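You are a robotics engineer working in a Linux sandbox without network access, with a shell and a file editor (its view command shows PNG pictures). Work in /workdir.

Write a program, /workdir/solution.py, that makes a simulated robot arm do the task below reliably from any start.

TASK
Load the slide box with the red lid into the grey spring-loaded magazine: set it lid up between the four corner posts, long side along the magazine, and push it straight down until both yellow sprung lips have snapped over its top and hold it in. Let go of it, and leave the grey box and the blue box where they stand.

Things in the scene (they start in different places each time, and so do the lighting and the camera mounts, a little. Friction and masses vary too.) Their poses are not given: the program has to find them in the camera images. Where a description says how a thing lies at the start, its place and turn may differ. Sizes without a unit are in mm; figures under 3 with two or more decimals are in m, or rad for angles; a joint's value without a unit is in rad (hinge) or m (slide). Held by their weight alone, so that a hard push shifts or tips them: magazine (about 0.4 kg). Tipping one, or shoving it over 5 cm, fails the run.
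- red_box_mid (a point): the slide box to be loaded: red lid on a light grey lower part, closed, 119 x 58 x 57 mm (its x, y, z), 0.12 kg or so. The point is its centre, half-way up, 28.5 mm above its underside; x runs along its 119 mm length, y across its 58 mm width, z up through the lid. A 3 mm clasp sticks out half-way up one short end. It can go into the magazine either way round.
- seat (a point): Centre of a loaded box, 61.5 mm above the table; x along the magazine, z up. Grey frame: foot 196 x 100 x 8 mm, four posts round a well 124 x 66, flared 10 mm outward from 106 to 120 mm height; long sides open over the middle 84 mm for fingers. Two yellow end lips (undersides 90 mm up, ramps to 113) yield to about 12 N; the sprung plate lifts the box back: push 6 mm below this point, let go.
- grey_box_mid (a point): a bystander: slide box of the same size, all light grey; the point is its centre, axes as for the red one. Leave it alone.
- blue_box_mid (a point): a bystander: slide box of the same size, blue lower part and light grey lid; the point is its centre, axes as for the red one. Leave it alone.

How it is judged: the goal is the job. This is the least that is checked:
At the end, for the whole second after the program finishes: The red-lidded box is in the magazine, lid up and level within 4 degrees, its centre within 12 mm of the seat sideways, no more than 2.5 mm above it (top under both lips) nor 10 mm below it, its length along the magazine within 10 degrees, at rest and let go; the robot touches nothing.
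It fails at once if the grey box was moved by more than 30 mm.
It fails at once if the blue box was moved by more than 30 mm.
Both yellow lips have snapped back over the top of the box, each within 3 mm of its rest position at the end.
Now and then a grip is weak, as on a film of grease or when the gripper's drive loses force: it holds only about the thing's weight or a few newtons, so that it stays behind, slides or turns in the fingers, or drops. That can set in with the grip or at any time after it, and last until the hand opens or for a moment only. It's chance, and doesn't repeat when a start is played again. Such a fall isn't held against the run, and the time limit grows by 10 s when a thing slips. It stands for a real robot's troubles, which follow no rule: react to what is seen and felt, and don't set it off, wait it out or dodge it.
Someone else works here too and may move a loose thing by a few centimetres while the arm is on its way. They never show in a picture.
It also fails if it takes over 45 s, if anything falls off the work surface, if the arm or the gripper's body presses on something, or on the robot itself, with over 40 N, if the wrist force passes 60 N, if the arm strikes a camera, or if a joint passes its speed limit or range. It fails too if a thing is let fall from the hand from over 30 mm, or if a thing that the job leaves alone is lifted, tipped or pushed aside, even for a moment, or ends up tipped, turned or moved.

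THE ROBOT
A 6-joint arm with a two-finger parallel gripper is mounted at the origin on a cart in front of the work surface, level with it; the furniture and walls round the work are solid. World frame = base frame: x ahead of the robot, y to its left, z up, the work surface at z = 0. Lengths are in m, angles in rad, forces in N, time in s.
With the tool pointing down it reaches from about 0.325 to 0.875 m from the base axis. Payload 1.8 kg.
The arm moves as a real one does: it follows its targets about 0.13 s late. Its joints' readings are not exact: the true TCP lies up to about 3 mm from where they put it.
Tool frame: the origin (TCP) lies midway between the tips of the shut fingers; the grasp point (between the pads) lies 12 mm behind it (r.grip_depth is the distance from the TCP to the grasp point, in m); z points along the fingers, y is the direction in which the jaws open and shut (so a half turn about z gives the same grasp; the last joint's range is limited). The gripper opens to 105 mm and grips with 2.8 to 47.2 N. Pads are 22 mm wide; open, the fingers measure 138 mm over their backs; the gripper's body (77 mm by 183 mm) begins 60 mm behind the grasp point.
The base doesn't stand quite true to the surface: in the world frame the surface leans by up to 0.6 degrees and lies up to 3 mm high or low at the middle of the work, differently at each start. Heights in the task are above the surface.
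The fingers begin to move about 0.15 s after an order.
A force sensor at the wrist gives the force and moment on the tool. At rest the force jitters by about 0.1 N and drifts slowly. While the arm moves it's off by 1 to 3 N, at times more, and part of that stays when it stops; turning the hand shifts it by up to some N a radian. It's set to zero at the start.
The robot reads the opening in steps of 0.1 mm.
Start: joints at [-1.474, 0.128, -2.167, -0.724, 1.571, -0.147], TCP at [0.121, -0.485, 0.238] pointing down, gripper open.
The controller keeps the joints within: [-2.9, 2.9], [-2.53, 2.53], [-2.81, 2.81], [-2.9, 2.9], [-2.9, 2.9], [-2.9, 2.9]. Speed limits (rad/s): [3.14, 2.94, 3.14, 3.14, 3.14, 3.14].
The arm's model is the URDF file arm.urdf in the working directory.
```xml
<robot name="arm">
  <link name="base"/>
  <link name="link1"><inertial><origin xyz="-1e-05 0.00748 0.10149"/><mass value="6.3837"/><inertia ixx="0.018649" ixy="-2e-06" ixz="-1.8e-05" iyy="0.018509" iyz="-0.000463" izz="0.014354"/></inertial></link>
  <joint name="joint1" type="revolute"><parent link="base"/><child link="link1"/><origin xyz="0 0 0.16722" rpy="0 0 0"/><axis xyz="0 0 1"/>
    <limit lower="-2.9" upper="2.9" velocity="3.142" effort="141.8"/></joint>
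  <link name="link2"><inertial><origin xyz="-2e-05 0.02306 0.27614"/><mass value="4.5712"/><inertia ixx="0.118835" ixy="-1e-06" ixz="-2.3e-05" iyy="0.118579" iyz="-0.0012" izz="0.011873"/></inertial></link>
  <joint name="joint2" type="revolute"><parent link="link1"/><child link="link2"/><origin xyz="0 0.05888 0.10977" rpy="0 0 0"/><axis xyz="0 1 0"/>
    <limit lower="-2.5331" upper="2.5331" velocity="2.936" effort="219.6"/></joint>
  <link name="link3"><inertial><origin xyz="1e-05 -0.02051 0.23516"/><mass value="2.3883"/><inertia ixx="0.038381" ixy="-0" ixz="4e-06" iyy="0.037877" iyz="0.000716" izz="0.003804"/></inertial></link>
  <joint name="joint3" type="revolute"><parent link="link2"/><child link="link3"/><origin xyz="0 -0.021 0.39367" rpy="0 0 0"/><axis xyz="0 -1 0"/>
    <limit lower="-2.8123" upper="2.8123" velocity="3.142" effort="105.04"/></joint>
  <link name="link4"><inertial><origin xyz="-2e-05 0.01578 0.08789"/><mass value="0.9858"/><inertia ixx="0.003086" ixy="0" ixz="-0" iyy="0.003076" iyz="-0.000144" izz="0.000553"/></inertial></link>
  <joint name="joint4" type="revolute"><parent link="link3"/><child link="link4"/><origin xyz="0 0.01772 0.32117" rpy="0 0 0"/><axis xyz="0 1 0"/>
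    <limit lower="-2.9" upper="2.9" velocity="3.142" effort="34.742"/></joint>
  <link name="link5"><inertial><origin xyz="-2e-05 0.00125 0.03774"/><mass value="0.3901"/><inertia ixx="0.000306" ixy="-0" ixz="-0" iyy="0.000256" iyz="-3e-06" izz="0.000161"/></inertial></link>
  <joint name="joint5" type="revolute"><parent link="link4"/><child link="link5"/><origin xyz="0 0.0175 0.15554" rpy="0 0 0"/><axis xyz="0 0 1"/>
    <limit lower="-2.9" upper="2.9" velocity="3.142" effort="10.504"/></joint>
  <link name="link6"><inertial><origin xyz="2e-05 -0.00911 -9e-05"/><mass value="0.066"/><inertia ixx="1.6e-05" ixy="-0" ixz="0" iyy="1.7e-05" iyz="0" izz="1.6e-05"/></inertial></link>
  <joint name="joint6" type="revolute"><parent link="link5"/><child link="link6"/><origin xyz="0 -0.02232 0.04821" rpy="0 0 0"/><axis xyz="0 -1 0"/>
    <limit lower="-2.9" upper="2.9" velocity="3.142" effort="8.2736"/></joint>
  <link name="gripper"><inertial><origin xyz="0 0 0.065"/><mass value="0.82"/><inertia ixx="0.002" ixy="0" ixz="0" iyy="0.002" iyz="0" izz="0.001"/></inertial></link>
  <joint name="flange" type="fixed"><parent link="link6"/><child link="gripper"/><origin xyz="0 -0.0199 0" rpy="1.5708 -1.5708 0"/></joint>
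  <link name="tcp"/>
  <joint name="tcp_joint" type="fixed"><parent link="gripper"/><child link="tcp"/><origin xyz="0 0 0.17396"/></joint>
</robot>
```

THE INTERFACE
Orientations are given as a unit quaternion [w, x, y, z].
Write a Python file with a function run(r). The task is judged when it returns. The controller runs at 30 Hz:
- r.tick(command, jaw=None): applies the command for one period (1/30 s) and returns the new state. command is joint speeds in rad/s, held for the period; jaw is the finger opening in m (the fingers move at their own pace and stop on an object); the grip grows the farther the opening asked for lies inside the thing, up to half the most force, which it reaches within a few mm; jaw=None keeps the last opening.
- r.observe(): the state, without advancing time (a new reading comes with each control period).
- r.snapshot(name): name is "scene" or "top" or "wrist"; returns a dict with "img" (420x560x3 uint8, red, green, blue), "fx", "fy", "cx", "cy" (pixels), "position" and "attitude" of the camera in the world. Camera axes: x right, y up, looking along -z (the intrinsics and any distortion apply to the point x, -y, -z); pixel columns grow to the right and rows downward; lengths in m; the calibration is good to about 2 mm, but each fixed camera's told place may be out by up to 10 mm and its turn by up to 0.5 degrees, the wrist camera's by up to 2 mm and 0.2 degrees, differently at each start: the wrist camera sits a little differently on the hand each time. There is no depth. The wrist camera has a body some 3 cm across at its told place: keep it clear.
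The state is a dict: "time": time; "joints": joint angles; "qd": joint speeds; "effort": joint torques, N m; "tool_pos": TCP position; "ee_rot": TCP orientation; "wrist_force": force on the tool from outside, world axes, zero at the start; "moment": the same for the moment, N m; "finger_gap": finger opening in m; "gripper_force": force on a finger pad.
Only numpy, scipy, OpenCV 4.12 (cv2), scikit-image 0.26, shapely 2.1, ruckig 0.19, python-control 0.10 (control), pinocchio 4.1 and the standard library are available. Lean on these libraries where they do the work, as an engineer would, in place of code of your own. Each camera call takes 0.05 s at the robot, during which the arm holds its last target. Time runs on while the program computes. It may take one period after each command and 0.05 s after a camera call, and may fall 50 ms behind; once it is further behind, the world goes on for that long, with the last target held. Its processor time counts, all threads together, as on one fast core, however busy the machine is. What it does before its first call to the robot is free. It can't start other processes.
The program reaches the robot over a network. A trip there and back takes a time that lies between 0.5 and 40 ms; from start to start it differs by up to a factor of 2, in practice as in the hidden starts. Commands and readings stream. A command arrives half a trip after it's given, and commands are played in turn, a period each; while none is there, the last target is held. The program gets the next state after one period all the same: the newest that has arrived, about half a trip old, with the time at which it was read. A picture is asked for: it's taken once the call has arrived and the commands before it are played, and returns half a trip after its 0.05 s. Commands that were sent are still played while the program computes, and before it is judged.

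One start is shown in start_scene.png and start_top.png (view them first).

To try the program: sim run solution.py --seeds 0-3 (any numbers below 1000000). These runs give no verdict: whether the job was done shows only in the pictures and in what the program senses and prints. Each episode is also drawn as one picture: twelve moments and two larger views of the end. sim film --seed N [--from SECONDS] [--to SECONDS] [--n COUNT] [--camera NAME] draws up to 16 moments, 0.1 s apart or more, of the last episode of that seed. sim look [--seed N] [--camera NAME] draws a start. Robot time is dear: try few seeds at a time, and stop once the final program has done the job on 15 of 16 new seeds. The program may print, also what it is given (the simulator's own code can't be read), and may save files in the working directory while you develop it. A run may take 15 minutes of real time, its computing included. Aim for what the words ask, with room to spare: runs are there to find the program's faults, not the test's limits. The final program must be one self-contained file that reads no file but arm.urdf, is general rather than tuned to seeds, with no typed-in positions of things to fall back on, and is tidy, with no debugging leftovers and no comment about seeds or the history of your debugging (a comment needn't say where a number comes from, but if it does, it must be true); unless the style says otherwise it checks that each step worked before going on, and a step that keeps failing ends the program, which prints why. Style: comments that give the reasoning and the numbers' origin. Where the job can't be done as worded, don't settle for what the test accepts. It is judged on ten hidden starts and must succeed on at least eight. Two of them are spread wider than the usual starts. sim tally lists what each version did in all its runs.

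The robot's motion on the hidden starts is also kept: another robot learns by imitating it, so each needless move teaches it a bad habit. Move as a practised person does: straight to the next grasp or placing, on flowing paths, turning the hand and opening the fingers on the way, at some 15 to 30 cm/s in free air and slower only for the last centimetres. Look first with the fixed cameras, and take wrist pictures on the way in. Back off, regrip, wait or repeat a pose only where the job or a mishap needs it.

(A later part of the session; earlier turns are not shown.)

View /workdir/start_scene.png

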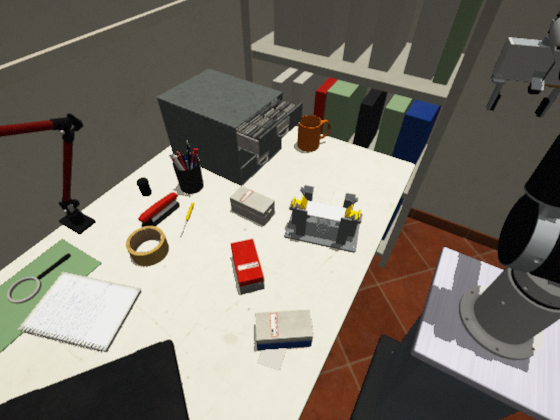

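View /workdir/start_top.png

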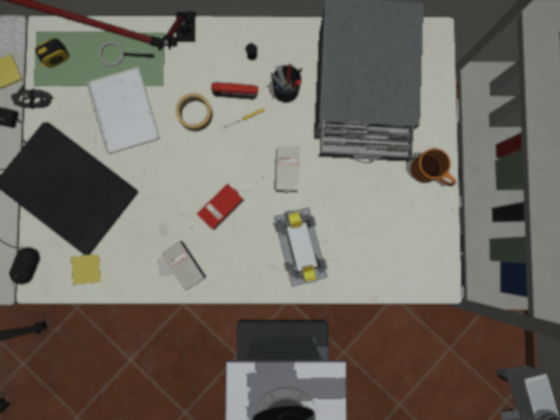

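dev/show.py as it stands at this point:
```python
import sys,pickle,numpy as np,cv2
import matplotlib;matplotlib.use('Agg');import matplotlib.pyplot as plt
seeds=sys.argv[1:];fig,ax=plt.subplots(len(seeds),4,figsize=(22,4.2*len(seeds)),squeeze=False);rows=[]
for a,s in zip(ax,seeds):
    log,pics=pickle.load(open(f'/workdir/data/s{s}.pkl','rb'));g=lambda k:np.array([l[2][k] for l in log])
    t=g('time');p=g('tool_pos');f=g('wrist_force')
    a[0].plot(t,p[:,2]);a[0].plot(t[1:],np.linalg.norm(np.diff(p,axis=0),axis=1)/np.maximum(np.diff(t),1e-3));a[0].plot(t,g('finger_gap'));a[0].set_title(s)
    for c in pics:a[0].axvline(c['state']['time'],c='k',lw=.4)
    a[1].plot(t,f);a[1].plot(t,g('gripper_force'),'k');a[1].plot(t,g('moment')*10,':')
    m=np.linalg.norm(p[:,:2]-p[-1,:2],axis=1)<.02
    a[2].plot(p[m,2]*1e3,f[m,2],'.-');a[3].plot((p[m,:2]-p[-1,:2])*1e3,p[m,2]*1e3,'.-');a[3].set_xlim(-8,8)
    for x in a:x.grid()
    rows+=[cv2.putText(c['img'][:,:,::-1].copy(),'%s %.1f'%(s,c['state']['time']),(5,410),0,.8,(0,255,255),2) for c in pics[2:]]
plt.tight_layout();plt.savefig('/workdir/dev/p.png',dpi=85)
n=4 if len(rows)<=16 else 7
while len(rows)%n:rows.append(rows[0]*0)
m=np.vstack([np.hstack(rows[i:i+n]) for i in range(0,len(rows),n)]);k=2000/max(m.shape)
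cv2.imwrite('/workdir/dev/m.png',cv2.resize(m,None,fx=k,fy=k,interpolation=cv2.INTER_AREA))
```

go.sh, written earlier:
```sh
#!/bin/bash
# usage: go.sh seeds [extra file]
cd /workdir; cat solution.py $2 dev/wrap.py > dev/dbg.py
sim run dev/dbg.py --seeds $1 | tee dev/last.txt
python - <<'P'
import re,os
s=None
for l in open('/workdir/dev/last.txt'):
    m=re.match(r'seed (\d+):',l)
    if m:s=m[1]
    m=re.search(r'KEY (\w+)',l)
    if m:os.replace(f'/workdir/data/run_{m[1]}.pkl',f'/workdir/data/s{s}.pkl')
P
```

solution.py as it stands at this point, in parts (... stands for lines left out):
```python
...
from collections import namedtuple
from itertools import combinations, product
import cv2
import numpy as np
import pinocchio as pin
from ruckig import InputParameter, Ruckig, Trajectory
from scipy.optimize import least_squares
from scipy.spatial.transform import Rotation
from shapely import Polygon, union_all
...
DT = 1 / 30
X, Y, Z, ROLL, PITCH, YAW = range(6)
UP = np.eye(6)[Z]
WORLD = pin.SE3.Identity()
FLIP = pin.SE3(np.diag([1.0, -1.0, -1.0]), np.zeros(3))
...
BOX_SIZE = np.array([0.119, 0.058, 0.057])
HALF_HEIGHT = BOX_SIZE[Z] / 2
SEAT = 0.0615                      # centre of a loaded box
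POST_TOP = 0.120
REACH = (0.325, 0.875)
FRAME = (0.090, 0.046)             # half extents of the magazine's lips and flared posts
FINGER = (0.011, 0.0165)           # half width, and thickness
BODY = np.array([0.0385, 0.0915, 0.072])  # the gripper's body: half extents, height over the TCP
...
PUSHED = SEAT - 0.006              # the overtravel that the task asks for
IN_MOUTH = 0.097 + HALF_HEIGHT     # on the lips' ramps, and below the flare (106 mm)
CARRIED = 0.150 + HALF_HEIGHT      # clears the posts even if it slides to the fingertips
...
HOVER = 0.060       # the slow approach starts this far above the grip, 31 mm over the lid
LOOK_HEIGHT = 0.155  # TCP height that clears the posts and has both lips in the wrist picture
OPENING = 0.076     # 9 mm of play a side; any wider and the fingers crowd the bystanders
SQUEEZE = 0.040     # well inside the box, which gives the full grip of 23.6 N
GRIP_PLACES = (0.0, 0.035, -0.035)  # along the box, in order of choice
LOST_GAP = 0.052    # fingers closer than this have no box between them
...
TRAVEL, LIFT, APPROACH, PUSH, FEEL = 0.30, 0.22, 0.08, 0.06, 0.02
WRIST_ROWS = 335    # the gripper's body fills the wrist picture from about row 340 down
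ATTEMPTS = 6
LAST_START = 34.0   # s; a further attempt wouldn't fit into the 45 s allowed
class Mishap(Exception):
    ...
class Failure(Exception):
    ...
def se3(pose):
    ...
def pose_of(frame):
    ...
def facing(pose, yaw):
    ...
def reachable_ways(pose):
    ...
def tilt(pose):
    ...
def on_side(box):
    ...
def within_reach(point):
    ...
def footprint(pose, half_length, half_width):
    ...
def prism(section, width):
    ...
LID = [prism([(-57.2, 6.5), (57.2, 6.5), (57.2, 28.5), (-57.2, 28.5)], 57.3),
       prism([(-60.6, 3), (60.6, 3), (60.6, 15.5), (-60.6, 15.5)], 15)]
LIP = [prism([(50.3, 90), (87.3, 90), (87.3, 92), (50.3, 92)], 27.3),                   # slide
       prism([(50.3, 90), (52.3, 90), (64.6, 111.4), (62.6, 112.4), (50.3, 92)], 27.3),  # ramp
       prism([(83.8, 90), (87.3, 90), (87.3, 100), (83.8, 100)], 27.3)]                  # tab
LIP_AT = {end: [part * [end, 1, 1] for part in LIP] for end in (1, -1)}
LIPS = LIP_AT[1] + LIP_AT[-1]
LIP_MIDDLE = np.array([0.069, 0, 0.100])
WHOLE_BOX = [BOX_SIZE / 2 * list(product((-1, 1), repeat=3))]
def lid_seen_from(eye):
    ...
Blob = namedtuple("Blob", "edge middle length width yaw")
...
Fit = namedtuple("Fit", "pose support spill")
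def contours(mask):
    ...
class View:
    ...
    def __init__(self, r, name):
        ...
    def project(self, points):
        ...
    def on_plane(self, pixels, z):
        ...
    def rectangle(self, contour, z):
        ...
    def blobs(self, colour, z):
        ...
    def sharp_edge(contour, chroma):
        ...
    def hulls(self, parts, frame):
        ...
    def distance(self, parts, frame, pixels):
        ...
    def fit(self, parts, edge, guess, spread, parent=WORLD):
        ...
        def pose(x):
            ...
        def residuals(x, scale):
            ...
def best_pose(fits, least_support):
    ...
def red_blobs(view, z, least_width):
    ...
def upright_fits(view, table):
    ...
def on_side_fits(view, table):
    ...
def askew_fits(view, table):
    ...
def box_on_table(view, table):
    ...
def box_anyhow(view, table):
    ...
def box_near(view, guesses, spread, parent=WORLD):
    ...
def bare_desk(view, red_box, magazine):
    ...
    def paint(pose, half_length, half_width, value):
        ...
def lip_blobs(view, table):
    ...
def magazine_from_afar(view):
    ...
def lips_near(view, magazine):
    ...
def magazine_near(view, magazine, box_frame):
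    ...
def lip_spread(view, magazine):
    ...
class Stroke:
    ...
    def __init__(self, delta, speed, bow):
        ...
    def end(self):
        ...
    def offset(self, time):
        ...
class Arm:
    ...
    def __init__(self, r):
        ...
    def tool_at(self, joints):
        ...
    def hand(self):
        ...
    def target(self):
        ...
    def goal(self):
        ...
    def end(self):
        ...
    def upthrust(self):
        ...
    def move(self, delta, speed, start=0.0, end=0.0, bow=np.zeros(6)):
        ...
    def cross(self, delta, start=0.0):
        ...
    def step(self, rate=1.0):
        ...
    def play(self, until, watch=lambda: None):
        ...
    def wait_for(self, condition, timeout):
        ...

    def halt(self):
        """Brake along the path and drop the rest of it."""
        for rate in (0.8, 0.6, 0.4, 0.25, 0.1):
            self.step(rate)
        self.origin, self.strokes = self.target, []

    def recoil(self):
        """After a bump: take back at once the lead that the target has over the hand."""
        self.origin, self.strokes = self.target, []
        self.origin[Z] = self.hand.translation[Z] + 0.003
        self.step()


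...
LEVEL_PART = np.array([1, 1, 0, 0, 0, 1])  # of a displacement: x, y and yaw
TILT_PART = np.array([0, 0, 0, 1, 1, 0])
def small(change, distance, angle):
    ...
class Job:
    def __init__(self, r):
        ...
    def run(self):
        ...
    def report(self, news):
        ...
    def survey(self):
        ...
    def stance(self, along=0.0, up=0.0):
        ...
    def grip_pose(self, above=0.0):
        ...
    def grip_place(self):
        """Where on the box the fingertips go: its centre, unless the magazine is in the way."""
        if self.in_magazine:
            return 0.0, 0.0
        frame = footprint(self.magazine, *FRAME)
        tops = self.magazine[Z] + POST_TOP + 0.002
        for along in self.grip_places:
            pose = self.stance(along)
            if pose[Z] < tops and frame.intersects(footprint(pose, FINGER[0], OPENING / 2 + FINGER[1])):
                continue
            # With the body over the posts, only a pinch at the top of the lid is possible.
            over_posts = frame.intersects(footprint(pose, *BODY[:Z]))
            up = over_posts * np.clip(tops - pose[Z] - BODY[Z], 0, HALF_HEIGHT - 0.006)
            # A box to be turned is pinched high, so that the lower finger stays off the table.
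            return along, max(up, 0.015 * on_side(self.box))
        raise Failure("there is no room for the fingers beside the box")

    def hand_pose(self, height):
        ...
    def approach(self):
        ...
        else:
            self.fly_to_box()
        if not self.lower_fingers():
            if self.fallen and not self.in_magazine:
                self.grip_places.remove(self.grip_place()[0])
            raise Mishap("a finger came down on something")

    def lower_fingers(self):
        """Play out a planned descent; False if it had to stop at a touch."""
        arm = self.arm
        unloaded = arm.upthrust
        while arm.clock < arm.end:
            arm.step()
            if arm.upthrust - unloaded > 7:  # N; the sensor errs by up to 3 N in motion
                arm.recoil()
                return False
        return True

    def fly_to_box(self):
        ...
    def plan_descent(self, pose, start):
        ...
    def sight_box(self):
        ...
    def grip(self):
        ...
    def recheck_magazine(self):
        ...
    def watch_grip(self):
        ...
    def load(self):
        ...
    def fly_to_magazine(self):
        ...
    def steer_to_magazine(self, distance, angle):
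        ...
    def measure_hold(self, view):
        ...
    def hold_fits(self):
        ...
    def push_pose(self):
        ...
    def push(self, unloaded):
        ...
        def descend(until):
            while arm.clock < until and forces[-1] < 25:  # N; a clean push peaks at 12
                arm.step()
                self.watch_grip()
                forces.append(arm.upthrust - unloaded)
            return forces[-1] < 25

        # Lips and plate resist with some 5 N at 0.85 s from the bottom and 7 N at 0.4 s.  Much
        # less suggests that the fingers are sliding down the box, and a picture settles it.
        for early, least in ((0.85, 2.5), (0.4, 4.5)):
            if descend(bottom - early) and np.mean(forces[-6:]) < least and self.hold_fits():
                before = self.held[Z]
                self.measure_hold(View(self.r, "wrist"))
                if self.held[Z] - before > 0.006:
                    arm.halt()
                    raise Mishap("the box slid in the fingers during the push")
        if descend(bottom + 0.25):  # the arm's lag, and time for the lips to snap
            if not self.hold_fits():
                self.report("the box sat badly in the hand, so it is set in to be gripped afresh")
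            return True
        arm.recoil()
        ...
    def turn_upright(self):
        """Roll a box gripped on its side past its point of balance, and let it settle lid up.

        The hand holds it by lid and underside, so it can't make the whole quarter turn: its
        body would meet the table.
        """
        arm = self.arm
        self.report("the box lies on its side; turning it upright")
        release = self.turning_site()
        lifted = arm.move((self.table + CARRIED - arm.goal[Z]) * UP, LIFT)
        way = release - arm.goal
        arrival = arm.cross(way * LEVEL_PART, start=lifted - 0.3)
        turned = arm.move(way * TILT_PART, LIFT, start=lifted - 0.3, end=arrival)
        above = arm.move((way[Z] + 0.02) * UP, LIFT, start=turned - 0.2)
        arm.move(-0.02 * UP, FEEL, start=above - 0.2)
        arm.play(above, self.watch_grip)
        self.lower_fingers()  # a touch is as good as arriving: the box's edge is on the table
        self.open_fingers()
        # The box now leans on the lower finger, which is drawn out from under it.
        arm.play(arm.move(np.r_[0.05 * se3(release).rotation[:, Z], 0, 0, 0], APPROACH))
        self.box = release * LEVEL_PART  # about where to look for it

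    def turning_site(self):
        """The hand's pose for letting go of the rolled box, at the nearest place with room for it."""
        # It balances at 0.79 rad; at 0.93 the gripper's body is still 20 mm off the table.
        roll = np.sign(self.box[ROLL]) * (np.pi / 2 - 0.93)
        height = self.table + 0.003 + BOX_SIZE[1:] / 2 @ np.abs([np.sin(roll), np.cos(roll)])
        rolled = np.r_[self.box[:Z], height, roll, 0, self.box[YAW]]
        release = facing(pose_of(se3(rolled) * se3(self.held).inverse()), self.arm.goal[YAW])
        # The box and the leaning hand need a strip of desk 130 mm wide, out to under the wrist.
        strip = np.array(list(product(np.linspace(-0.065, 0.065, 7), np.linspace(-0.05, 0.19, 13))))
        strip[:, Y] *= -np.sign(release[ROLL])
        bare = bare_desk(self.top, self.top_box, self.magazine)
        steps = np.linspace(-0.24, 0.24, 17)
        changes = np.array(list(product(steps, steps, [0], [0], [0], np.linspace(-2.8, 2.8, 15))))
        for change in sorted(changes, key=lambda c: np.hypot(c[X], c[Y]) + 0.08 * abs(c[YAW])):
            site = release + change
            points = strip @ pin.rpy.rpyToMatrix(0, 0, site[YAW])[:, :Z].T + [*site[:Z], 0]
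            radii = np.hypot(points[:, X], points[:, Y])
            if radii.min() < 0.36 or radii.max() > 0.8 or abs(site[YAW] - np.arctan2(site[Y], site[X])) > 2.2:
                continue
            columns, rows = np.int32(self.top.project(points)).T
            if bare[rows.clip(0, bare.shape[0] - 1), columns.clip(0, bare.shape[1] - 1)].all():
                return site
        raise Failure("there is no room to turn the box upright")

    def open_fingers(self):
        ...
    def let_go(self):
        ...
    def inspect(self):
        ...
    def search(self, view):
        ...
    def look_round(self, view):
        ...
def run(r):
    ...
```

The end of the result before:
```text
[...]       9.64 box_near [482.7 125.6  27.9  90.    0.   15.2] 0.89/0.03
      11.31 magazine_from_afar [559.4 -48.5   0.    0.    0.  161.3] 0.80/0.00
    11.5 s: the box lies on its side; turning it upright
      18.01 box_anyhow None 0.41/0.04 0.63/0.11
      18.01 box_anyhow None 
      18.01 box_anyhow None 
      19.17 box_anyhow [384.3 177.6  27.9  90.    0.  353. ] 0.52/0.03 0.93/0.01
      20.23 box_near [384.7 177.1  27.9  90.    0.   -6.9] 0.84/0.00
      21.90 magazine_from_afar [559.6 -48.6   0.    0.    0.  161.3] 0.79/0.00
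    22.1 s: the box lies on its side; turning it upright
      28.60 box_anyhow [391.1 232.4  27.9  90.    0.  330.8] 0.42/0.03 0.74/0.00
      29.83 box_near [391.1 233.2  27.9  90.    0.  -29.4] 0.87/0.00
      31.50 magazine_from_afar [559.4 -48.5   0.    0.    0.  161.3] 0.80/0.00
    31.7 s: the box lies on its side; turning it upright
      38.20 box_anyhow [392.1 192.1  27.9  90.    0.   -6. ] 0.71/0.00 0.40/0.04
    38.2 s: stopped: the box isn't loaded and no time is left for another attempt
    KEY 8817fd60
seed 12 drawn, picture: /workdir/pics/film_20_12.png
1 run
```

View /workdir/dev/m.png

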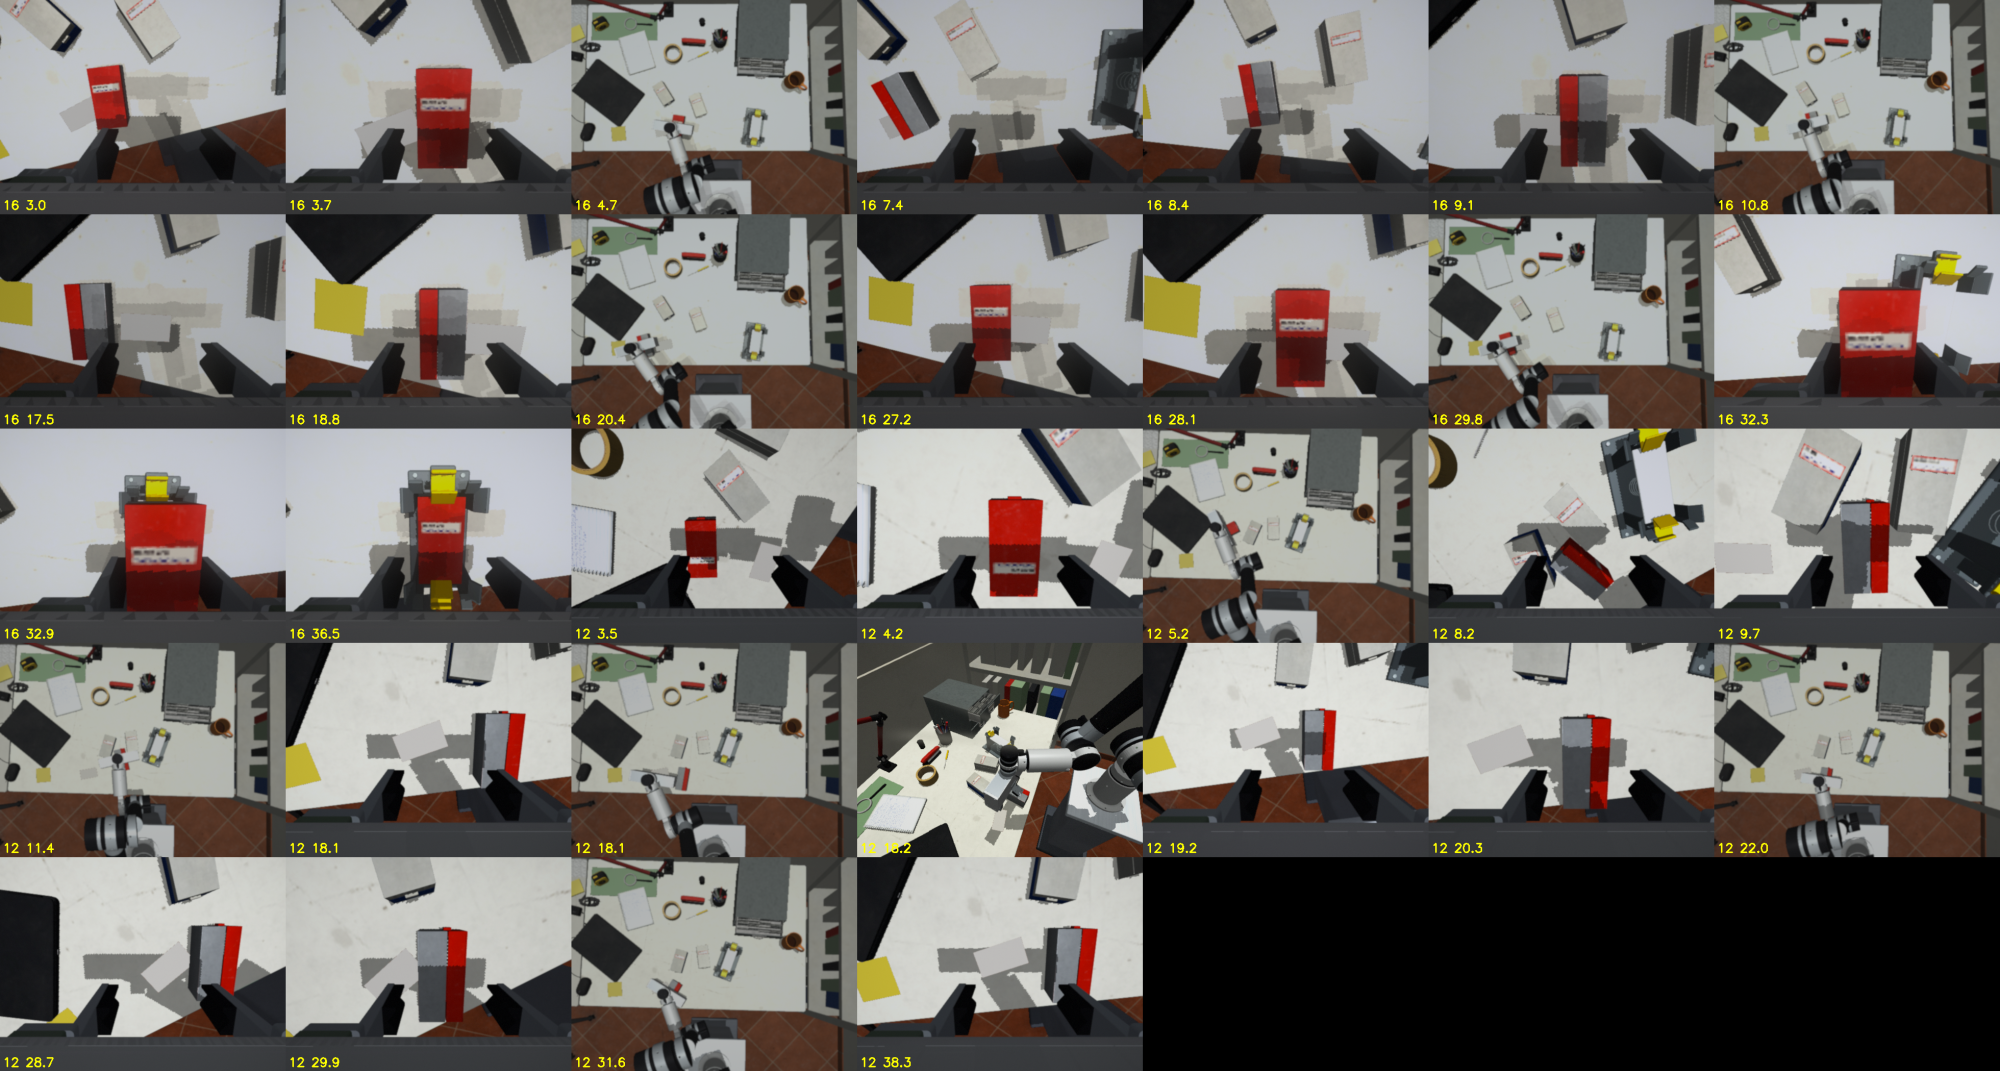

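```bash
cd /workdir; sim film --seed 16 --from 14.9 --to 16.4 --n 16 --camera wrist; cp $(ls -t pics/part* | head -1) dev/m.png;python -c "
import pickle,numpy as np
from scipy.spatial.transform import Rotation as R
np.set_printoptions(suppress=True,precision=2,linewidth=200)
log,pics=pickle.load(open('data/s16.pkl','rb'))
for c,j,s in log[::2]:
  if 14.6<s['time']<16.2 or 24.6<s['time']<25.6: print('%.2f'%s['time'],s['tool_pos']*1e3,np.degrees(np.arccos(-R.from_quat(s['ee_rot'],scalar_first=True).as_matrix()[2,2])).round(1),s['wrist_force'],round(s['finger_gap']*1e3),round(s['gripper_force'],1))
"
```

View /workdir/dev/m.png

```text
picture: /workdir/pics/part_3_16.png
14.64 [417.99 336.87  54.05] 53.3 [ 1.46  3.35 -1.1 ] 57 23.6
14.71 [418.16 336.92  54.24] 53.3 [1.6  3.38 0.32] 62 0.0
14.78 [418.23 336.94  54.28] 53.3 [ 1.63  3.63 -0.05] 72 0.0
14.84 [418.22 336.93  54.27] 53.3 [1.69 3.45 0.34] 75 0.0
14.91 [418.23 336.93  54.27] 53.3 [1.52 3.38 0.27] 76 0.0
14.97 [418.63 336.43  54.29] 53.3 [1.3  3.28 0.05] 76 0.0
15.04 [419.44 334.59  54.33] 53.3 [ 1.61  3.67 -0.76] 76 0.0
15.11 [421.35 331.6   56.39] 53.4 [ 1.33  3.52 -0.69] 76 0.0
15.18 [424.   328.03  60.88] 53.4 [1.49 3.68 0.89] 76 0.0
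15.24 [425.83 324.11  65.32] 53.4 [1.05 3.27 0.44] 76 0.0
15.31 [427.29 320.1   69.28] 53.5 [ 2.56  3.68 -0.07] 76 0.0
15.38 [428.56 315.88  72.57] 53.4 [0.79 3.49 0.53] 76 0.0
15.44 [429.73 311.69  75.77] 53.4 [ 1.59  3.09 -0.17] 76 0.0
15.51 [430.9  307.56  78.95] 53.4 [1.7  2.96 0.3 ] 76 0.0
15.57 [432.19 303.77  82.23] 53.4 [1.78 3.2  0.18] 76 0.0
15.64 [433.27 300.91  85.02] 53.4 [2.09 3.31 1.35] 76 0.0
15.71 [432.97 299.28  86.14] 53.3 [1.95 2.68 0.59] 76 0.0
15.78 [431.79 298.67  85.81] 53.3 [1.48 3.36 0.16] 76 0.0
15.84 [430.41 298.41  84.92] 53.3 [ 1.49  3.6  -0.05] 76 0.0
15.91 [429.14 298.2   85.06] 53.3 [ 2.04  3.28 -0.57] 76 0.0
15.97 [428.14 298.03  87.94] 53.4 [ 1.88  3.05 -0.87] 76 0.0
16.04 [427.79 297.99  94.84] 53.4 [ 2.62  3.34 -0.57] 76 0.0
16.11 [428.07 298.02 105.29] 53.4 [ 2.82  3.69 -0.83] 76 0.0
16.18 [428.26 298.04 117.78] 53.3 [1.69 3.68 0.01] 76 0.0
24.62 [410.62 376.53  54.58] 53.3 [1.53 3.4  0.65] 76 0.0
24.68 [410.97 376.2   54.77] 53.3 [1.72 4.29 0.68] 76 0.0
24.75 [412.37 374.1   55.48] 53.3 [2.78 3.89 0.03] 76 0.0
24.82 [413.82 370.4   58.44] 53.3 [ 1.7   3.17 -1.02] 76 0.1
24.88 [415.7  366.37  63.08] 53.3 [1.13 2.71 0.59] 76 0.0
24.95 [417.57 362.32  67.48] 53.3 [1.92 3.03 0.19] 76 0.0
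25.02 [419.05 358.26  71.18] 53.4 [ 1.48  2.94 -0.13] 76 0.0
25.08 [420.29 354.16  74.47] 53.4 [2.3  3.65 0.3 ] 76 0.0
25.15 [421.5  350.11  77.71] 53.4 [1.51 3.87 0.25] 76 0.0
25.22 [422.75 346.2   81.04] 53.4 [ 1.34  3.29 -0.29] 76 0.0
25.28 [424.07 342.94  84.34] 53.5 [1.33 3.35 0.46] 76 0.0
25.35 [424.62 340.59  86.28] 53.4 [1.39 2.74 0.24] 76 0.0
25.42 [424.2  339.41  86.64] 53.4 [1.41 2.74 0.45] 76 0.0
25.48 [423.23 338.88  85.78] 53.4 [1.5  3.19 0.26] 76 0.0
25.55 [422.07 338.55  85.02] 53.3 [ 2.1   3.37 -0.75] 76 0.0
```

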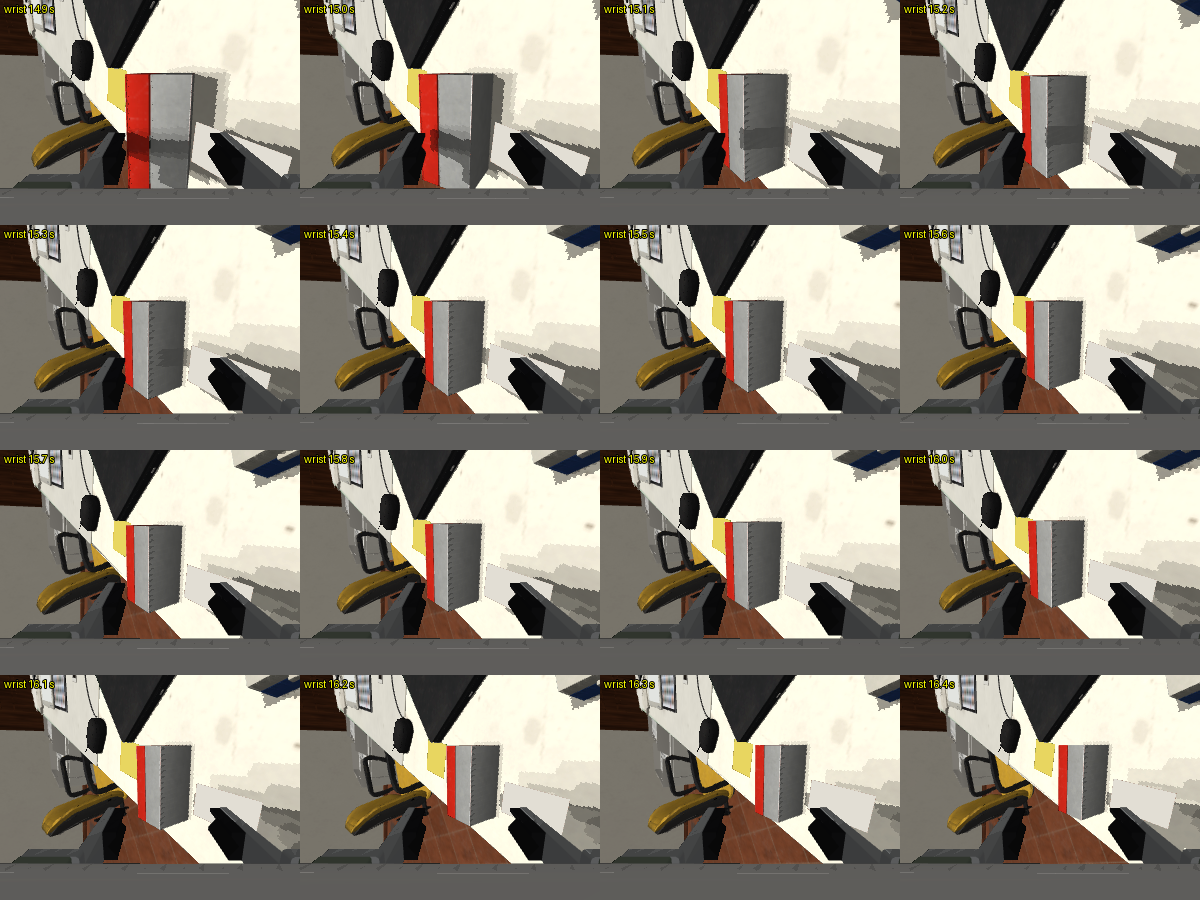

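```bash
cd /workdir; python - <<'E'
s=open('solution.py').read()
def rep(a,b):
    global s
    assert s.count(a)==1,a
    s=s.replace(a,b)
rep('''        # It balances at 0.79 rad; at 0.93 the gripper's body is still 20 mm off the table.
''','''        # It balances at 0.79 rad; at 0.98 the gripper's body is still 10 mm off the table.  The
        # aim is a little low: let go with its edge in the air, the box swings back on its side.
''')
rep("np.pi / 2 - 0.93","np.pi / 2 - 0.98")
rep("height = self.table + 0.003 +","height = self.table - 0.003 +")
rep("0.015 * on_side","0.018 * on_side")
rep('''        self.lower_fingers()  # a touch is as good as arriving: the box's edge is on the table
''','''        self.lower_fingers(retreat=0.0)  # until the box's edge touches the table
''')
rep('''    def lower_fingers(self):''','''    def lower_fingers(self, retreat=0.003):''')
rep('''                arm.recoil()
                return False''','''                arm.recoil(retreat)
                return False''')
rep('''    def recoil(self):''','''    def recoil(self, retreat=0.003):''')
rep("self.hand.translation[Z] + 0.003","self.hand.translation[Z] + retreat")
open('solution.py','w').write(s)
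E
(cat dev/med_drop.py; echo DELAY=1.0) > dev/x.py; dev/go.sh 12 dev/x.py;(cat dev/med_drop.py; echo DELAY=0.75) > dev/x.py; dev/go.sh 16 dev/x.py;  (cat dev/weak.py; echo "ZZ=.14;JJ=.0587") > dev/x.py; dev/go.sh 9 dev/x.py; python dev/show.py 12 16 9
```

View /workdir/dev/p.png

```text
seed 12: ran (27.92 s, 0.05 s of it while the program computed)
  peaks (forces smoothed over 0.04 s; joint_speed as a share of its limit): {'wrist_N': 20.69, 'joint_speed': 0.52}
  printed:
      0.00 box_on_table [558.4 329.3  28.5   0.    0.  118.7] 0.80/0.00
      0.00 magazine_from_afar [559.6 -48.6   0.    0.    0.  161.3] 0.80/0.00
      3.39 box_on_table [552.4 323.7  25.6   0.    0.  119.2] 0.89/0.00
      4.12 box_on_table [553.8 322.2  27.4   0.    0.  119.1] 0.93/0.00
      5.09 magazine_from_afar [559.5 -48.6   0.    0.    0.  161.3] 0.80/0.00
    7.0 s: the box slipped out of the fingers
      8.06 box_anyhow [481.8 124.9  27.9  90.    0.    1.6] 0.62/0.00 0.55/0.22
      9.46 box_near [483.2 124.4  27.9  90.    0.    2.2] 0.88/0.00
      11.12 magazine_from_afar [559.6 -48.7   0.    0.    0.  161.3] 0.80/0.00
    11.3 s: the box lies on its side; turning it upright
      17.96 box_anyhow [390.  210.7  25.6   0.    0.    6.1] 0.98/0.00 0.58/0.50 0.20/0.72
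      18.93 box_near [390.6 211.4  28.    0.6  -0.5   6.1] 0.81/0.00
      20.56 magazine_from_afar [559.4 -48.5   0.    0.    0.  161.4] 0.80/0.00
      22.32 box_near [ 1.3 -0.1  1.8  0.   0.8  0. ] 0.62/0.00
      22.32 box_near [ 1.4 -0.1  1.5  0.   0.   0. ] 0.63/0.00
      22.43 magazine_near [558.9 -54.1   1.3   0.    0.  -18.1] 0.51/0.00
      22.89 box_near [ 1.3 -0.1  1.8  0.   0.9  0. ] 0.63/0.00
      22.89 box_near [ 1.4 -0.1  1.4  0.   0.   0. ] 0.63/0.00
      22.99 magazine_near [558.7 -54.6   3.5   0.    0.  -17.9] 0.34/0.00
      26.49 box_near [559.8 -54.7  63.3  -0.6  -1.  -18. ] 0.81/0.00
      26.49 lip_spread -0.8 0.52/0.00 0.95/0.00
    26.5 s: the box is loaded: level at the seat, both lips over it
    KEY 8817fd60
seed 12 drawn, picture: /workdir/pics/film_21_12.png
1 run
seed 16: ran (28.22 s)
  peaks (forces smoothed over 0.04 s; joint_speed as a share of its limit): {'wrist_N': 12.3, 'joint_speed': 0.44}; upsets: ['red_box was moved 20 mm at 2.8 s']
  printed:
      0.00 box_on_table [408.7 219.   28.5   0.    0.  170.4] 0.89/0.00
      0.00 magazine_from_afar [ 422.9 -182.7    0.     0.     0.   171.2] 0.85/0.00
      2.90 box_on_table [429.4 225.6  27.4   0.    0.  171.3] 0.91/0.00
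      3.64 box_on_table [430.7 223.2  30.4   0.    0.  171.5] 0.81/0.00
      4.62 magazine_from_afar [ 422.9 -182.7    0.     0.     0.   171.2] 0.85/0.00
    6.2 s: the box slipped out of the fingers
      7.37 box_anyhow [445.4 261.3  30.9  90.    0.  194.7] 0.43/0.00 0.85/0.00
      8.28 box_near [446.1 259.5  30.9 -90.    0.   14.9] 0.97/0.00
      9.03 box_near [444.7 258.2  30.9 -90.    0.   15.3] 0.90/0.00
      10.70 magazine_from_afar [ 422.9 -182.7    0.     0.     0.   171.3] 0.86/0.00
    10.9 s: the box lies on its side; turning it upright
      17.54 box_anyhow [421.9 330.5  29.3   0.    0.   15.6] 0.83/0.00
      18.56 box_near [422.6 328.8  29.3  -3.2   0.2  15.8] 0.76/0.00
      20.23 magazine_from_afar [ 422.9 -182.7    0.     0.     0.   171.2] 0.85/0.00
      22.68 box_near [ 0.4 -0.  -1.1  0.   1.3 -0. ] 0.58/0.00
      22.68 box_near [ 0.6 -0.  -1.6  0.   0.  -0. ] 0.58/0.00
      22.79 magazine_near [ 426.8 -172.8    2.5    0.     0.    -7.8] 0.49/0.00
      23.26 box_near [ 0.4  0.  -1.1  0.   1.4 -0. ] 0.58/0.00
      23.26 box_near [ 0.6  0.  -1.6  0.   0.  -0. ] 0.58/0.00
      23.37 magazine_near [ 426.8 -171.9    4.     0.     0.    -8.2] 0.33/0.00
      26.83 box_near [ 428.3 -172.4   65.2   -0.6   -0.6   -8.1] 0.81/0.00
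      26.83 lip_spread 0.3 0.52/0.00 0.95/0.00
    26.8 s: the box is loaded: level at the seat, both lips over it
    KEY c8f094d3
seed 16 drawn, picture: /workdir/pics/film_22_16.png
1 run
seed 9: ran (20.0 s)
  peaks (forces smoothed over 0.04 s; joint_speed as a share of its limit): {'wrist_N': 10.01, 'joint_speed': 0.47}; upsets: ['red_box was moved 22 mm at 3.6 s']
  printed:
      0.00 box_on_table [492.5 362.1  28.5   0.    0.   64.1] 0.79/0.00
      0.00 magazine_from_afar [ 518.4 -131.5    0.     0.     0.  -164.2] 0.77/0.00
      3.42 box_on_table [478.6 359.7  25.    0.    0.   64.9] 0.96/0.00
      4.16 box_on_table [460.6 346.1  25.8   0.    0.   64.7] 0.71/0.00
      4.92 box_on_table [460.7 346.4  26.3   0.    0.   64.7] 0.74/0.00
      5.96 magazine_from_afar [ 518.4 -131.5    0.     0.     0.  -164.2] 0.76/0.00
      8.32 box_near [ 0.6 -1.3  1.1 -0.   0.2  0. ] 0.62/0.00
      8.32 box_near [ 0.6 -1.3  1.  -0.   0.   0. ] 0.61/0.00
      8.43 magazine_near [ 509.5 -137.8   -3.2    0.     0.    17.1] 0.48/0.00
      8.89 box_near [ 0.7 -1.3  0.8 -0.   0.2  0. ] 0.63/0.00
      8.89 box_near [ 0.7 -1.3  0.8 -0.   0.   0. ] 0.63/0.00
      8.99 magazine_near [ 508.5 -134.6   -1.4    0.     0.    16.3] 0.32/0.00
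      10.62 box_near [-0.  -2.  44.4 -0.  -0.3  0. ] 0.43/0.01 0.43/0.01 0.43/0.01 0.43/0.01
      10.62 box_near [-0.1 -2.  44.6 -0.  -0.   0. ] 0.43/0.01
    10.9 s: the box slid in the fingers during the push
      12.03 box_near [ 511.3 -133.5  127.2    0.3  -13.8   16.2] 0.74/0.00
      14.29 box_near [-0.9 -1.  -0.5  0.1 -1.3 -0. ] 0.62/0.00
      14.29 box_near [-1.1 -1.   0.2  0.1 -0.  -0. ] 0.60/0.00
      14.39 magazine_near [ 502.1 -136.5   -0.2    0.     0.    15.8] 0.29/0.00
      14.99 box_near [-1.  -1.  -0.5  0.1 -1.3 -0. ] 0.61/0.00
      14.99 box_near [-1.1 -1.   0.2  0.1 -0.  -0. ] 0.60/0.00
      15.09 magazine_near [ 502.2 -136.6    0.1    0.     0.    15.9] 0.29/0.00
      18.62 box_near [ 503.3 -137.    60.7   -0.6   -0.6   15.9] 0.81/0.00
      18.62 lip_spread 0.5 0.48/0.00 0.89/0.00
    18.6 s: the box is loaded: level at the seat, both lips over it
    KEY b7eaba68
seed 9 drawn, picture: /workdir/pics/film_23_9.png
1 run
```

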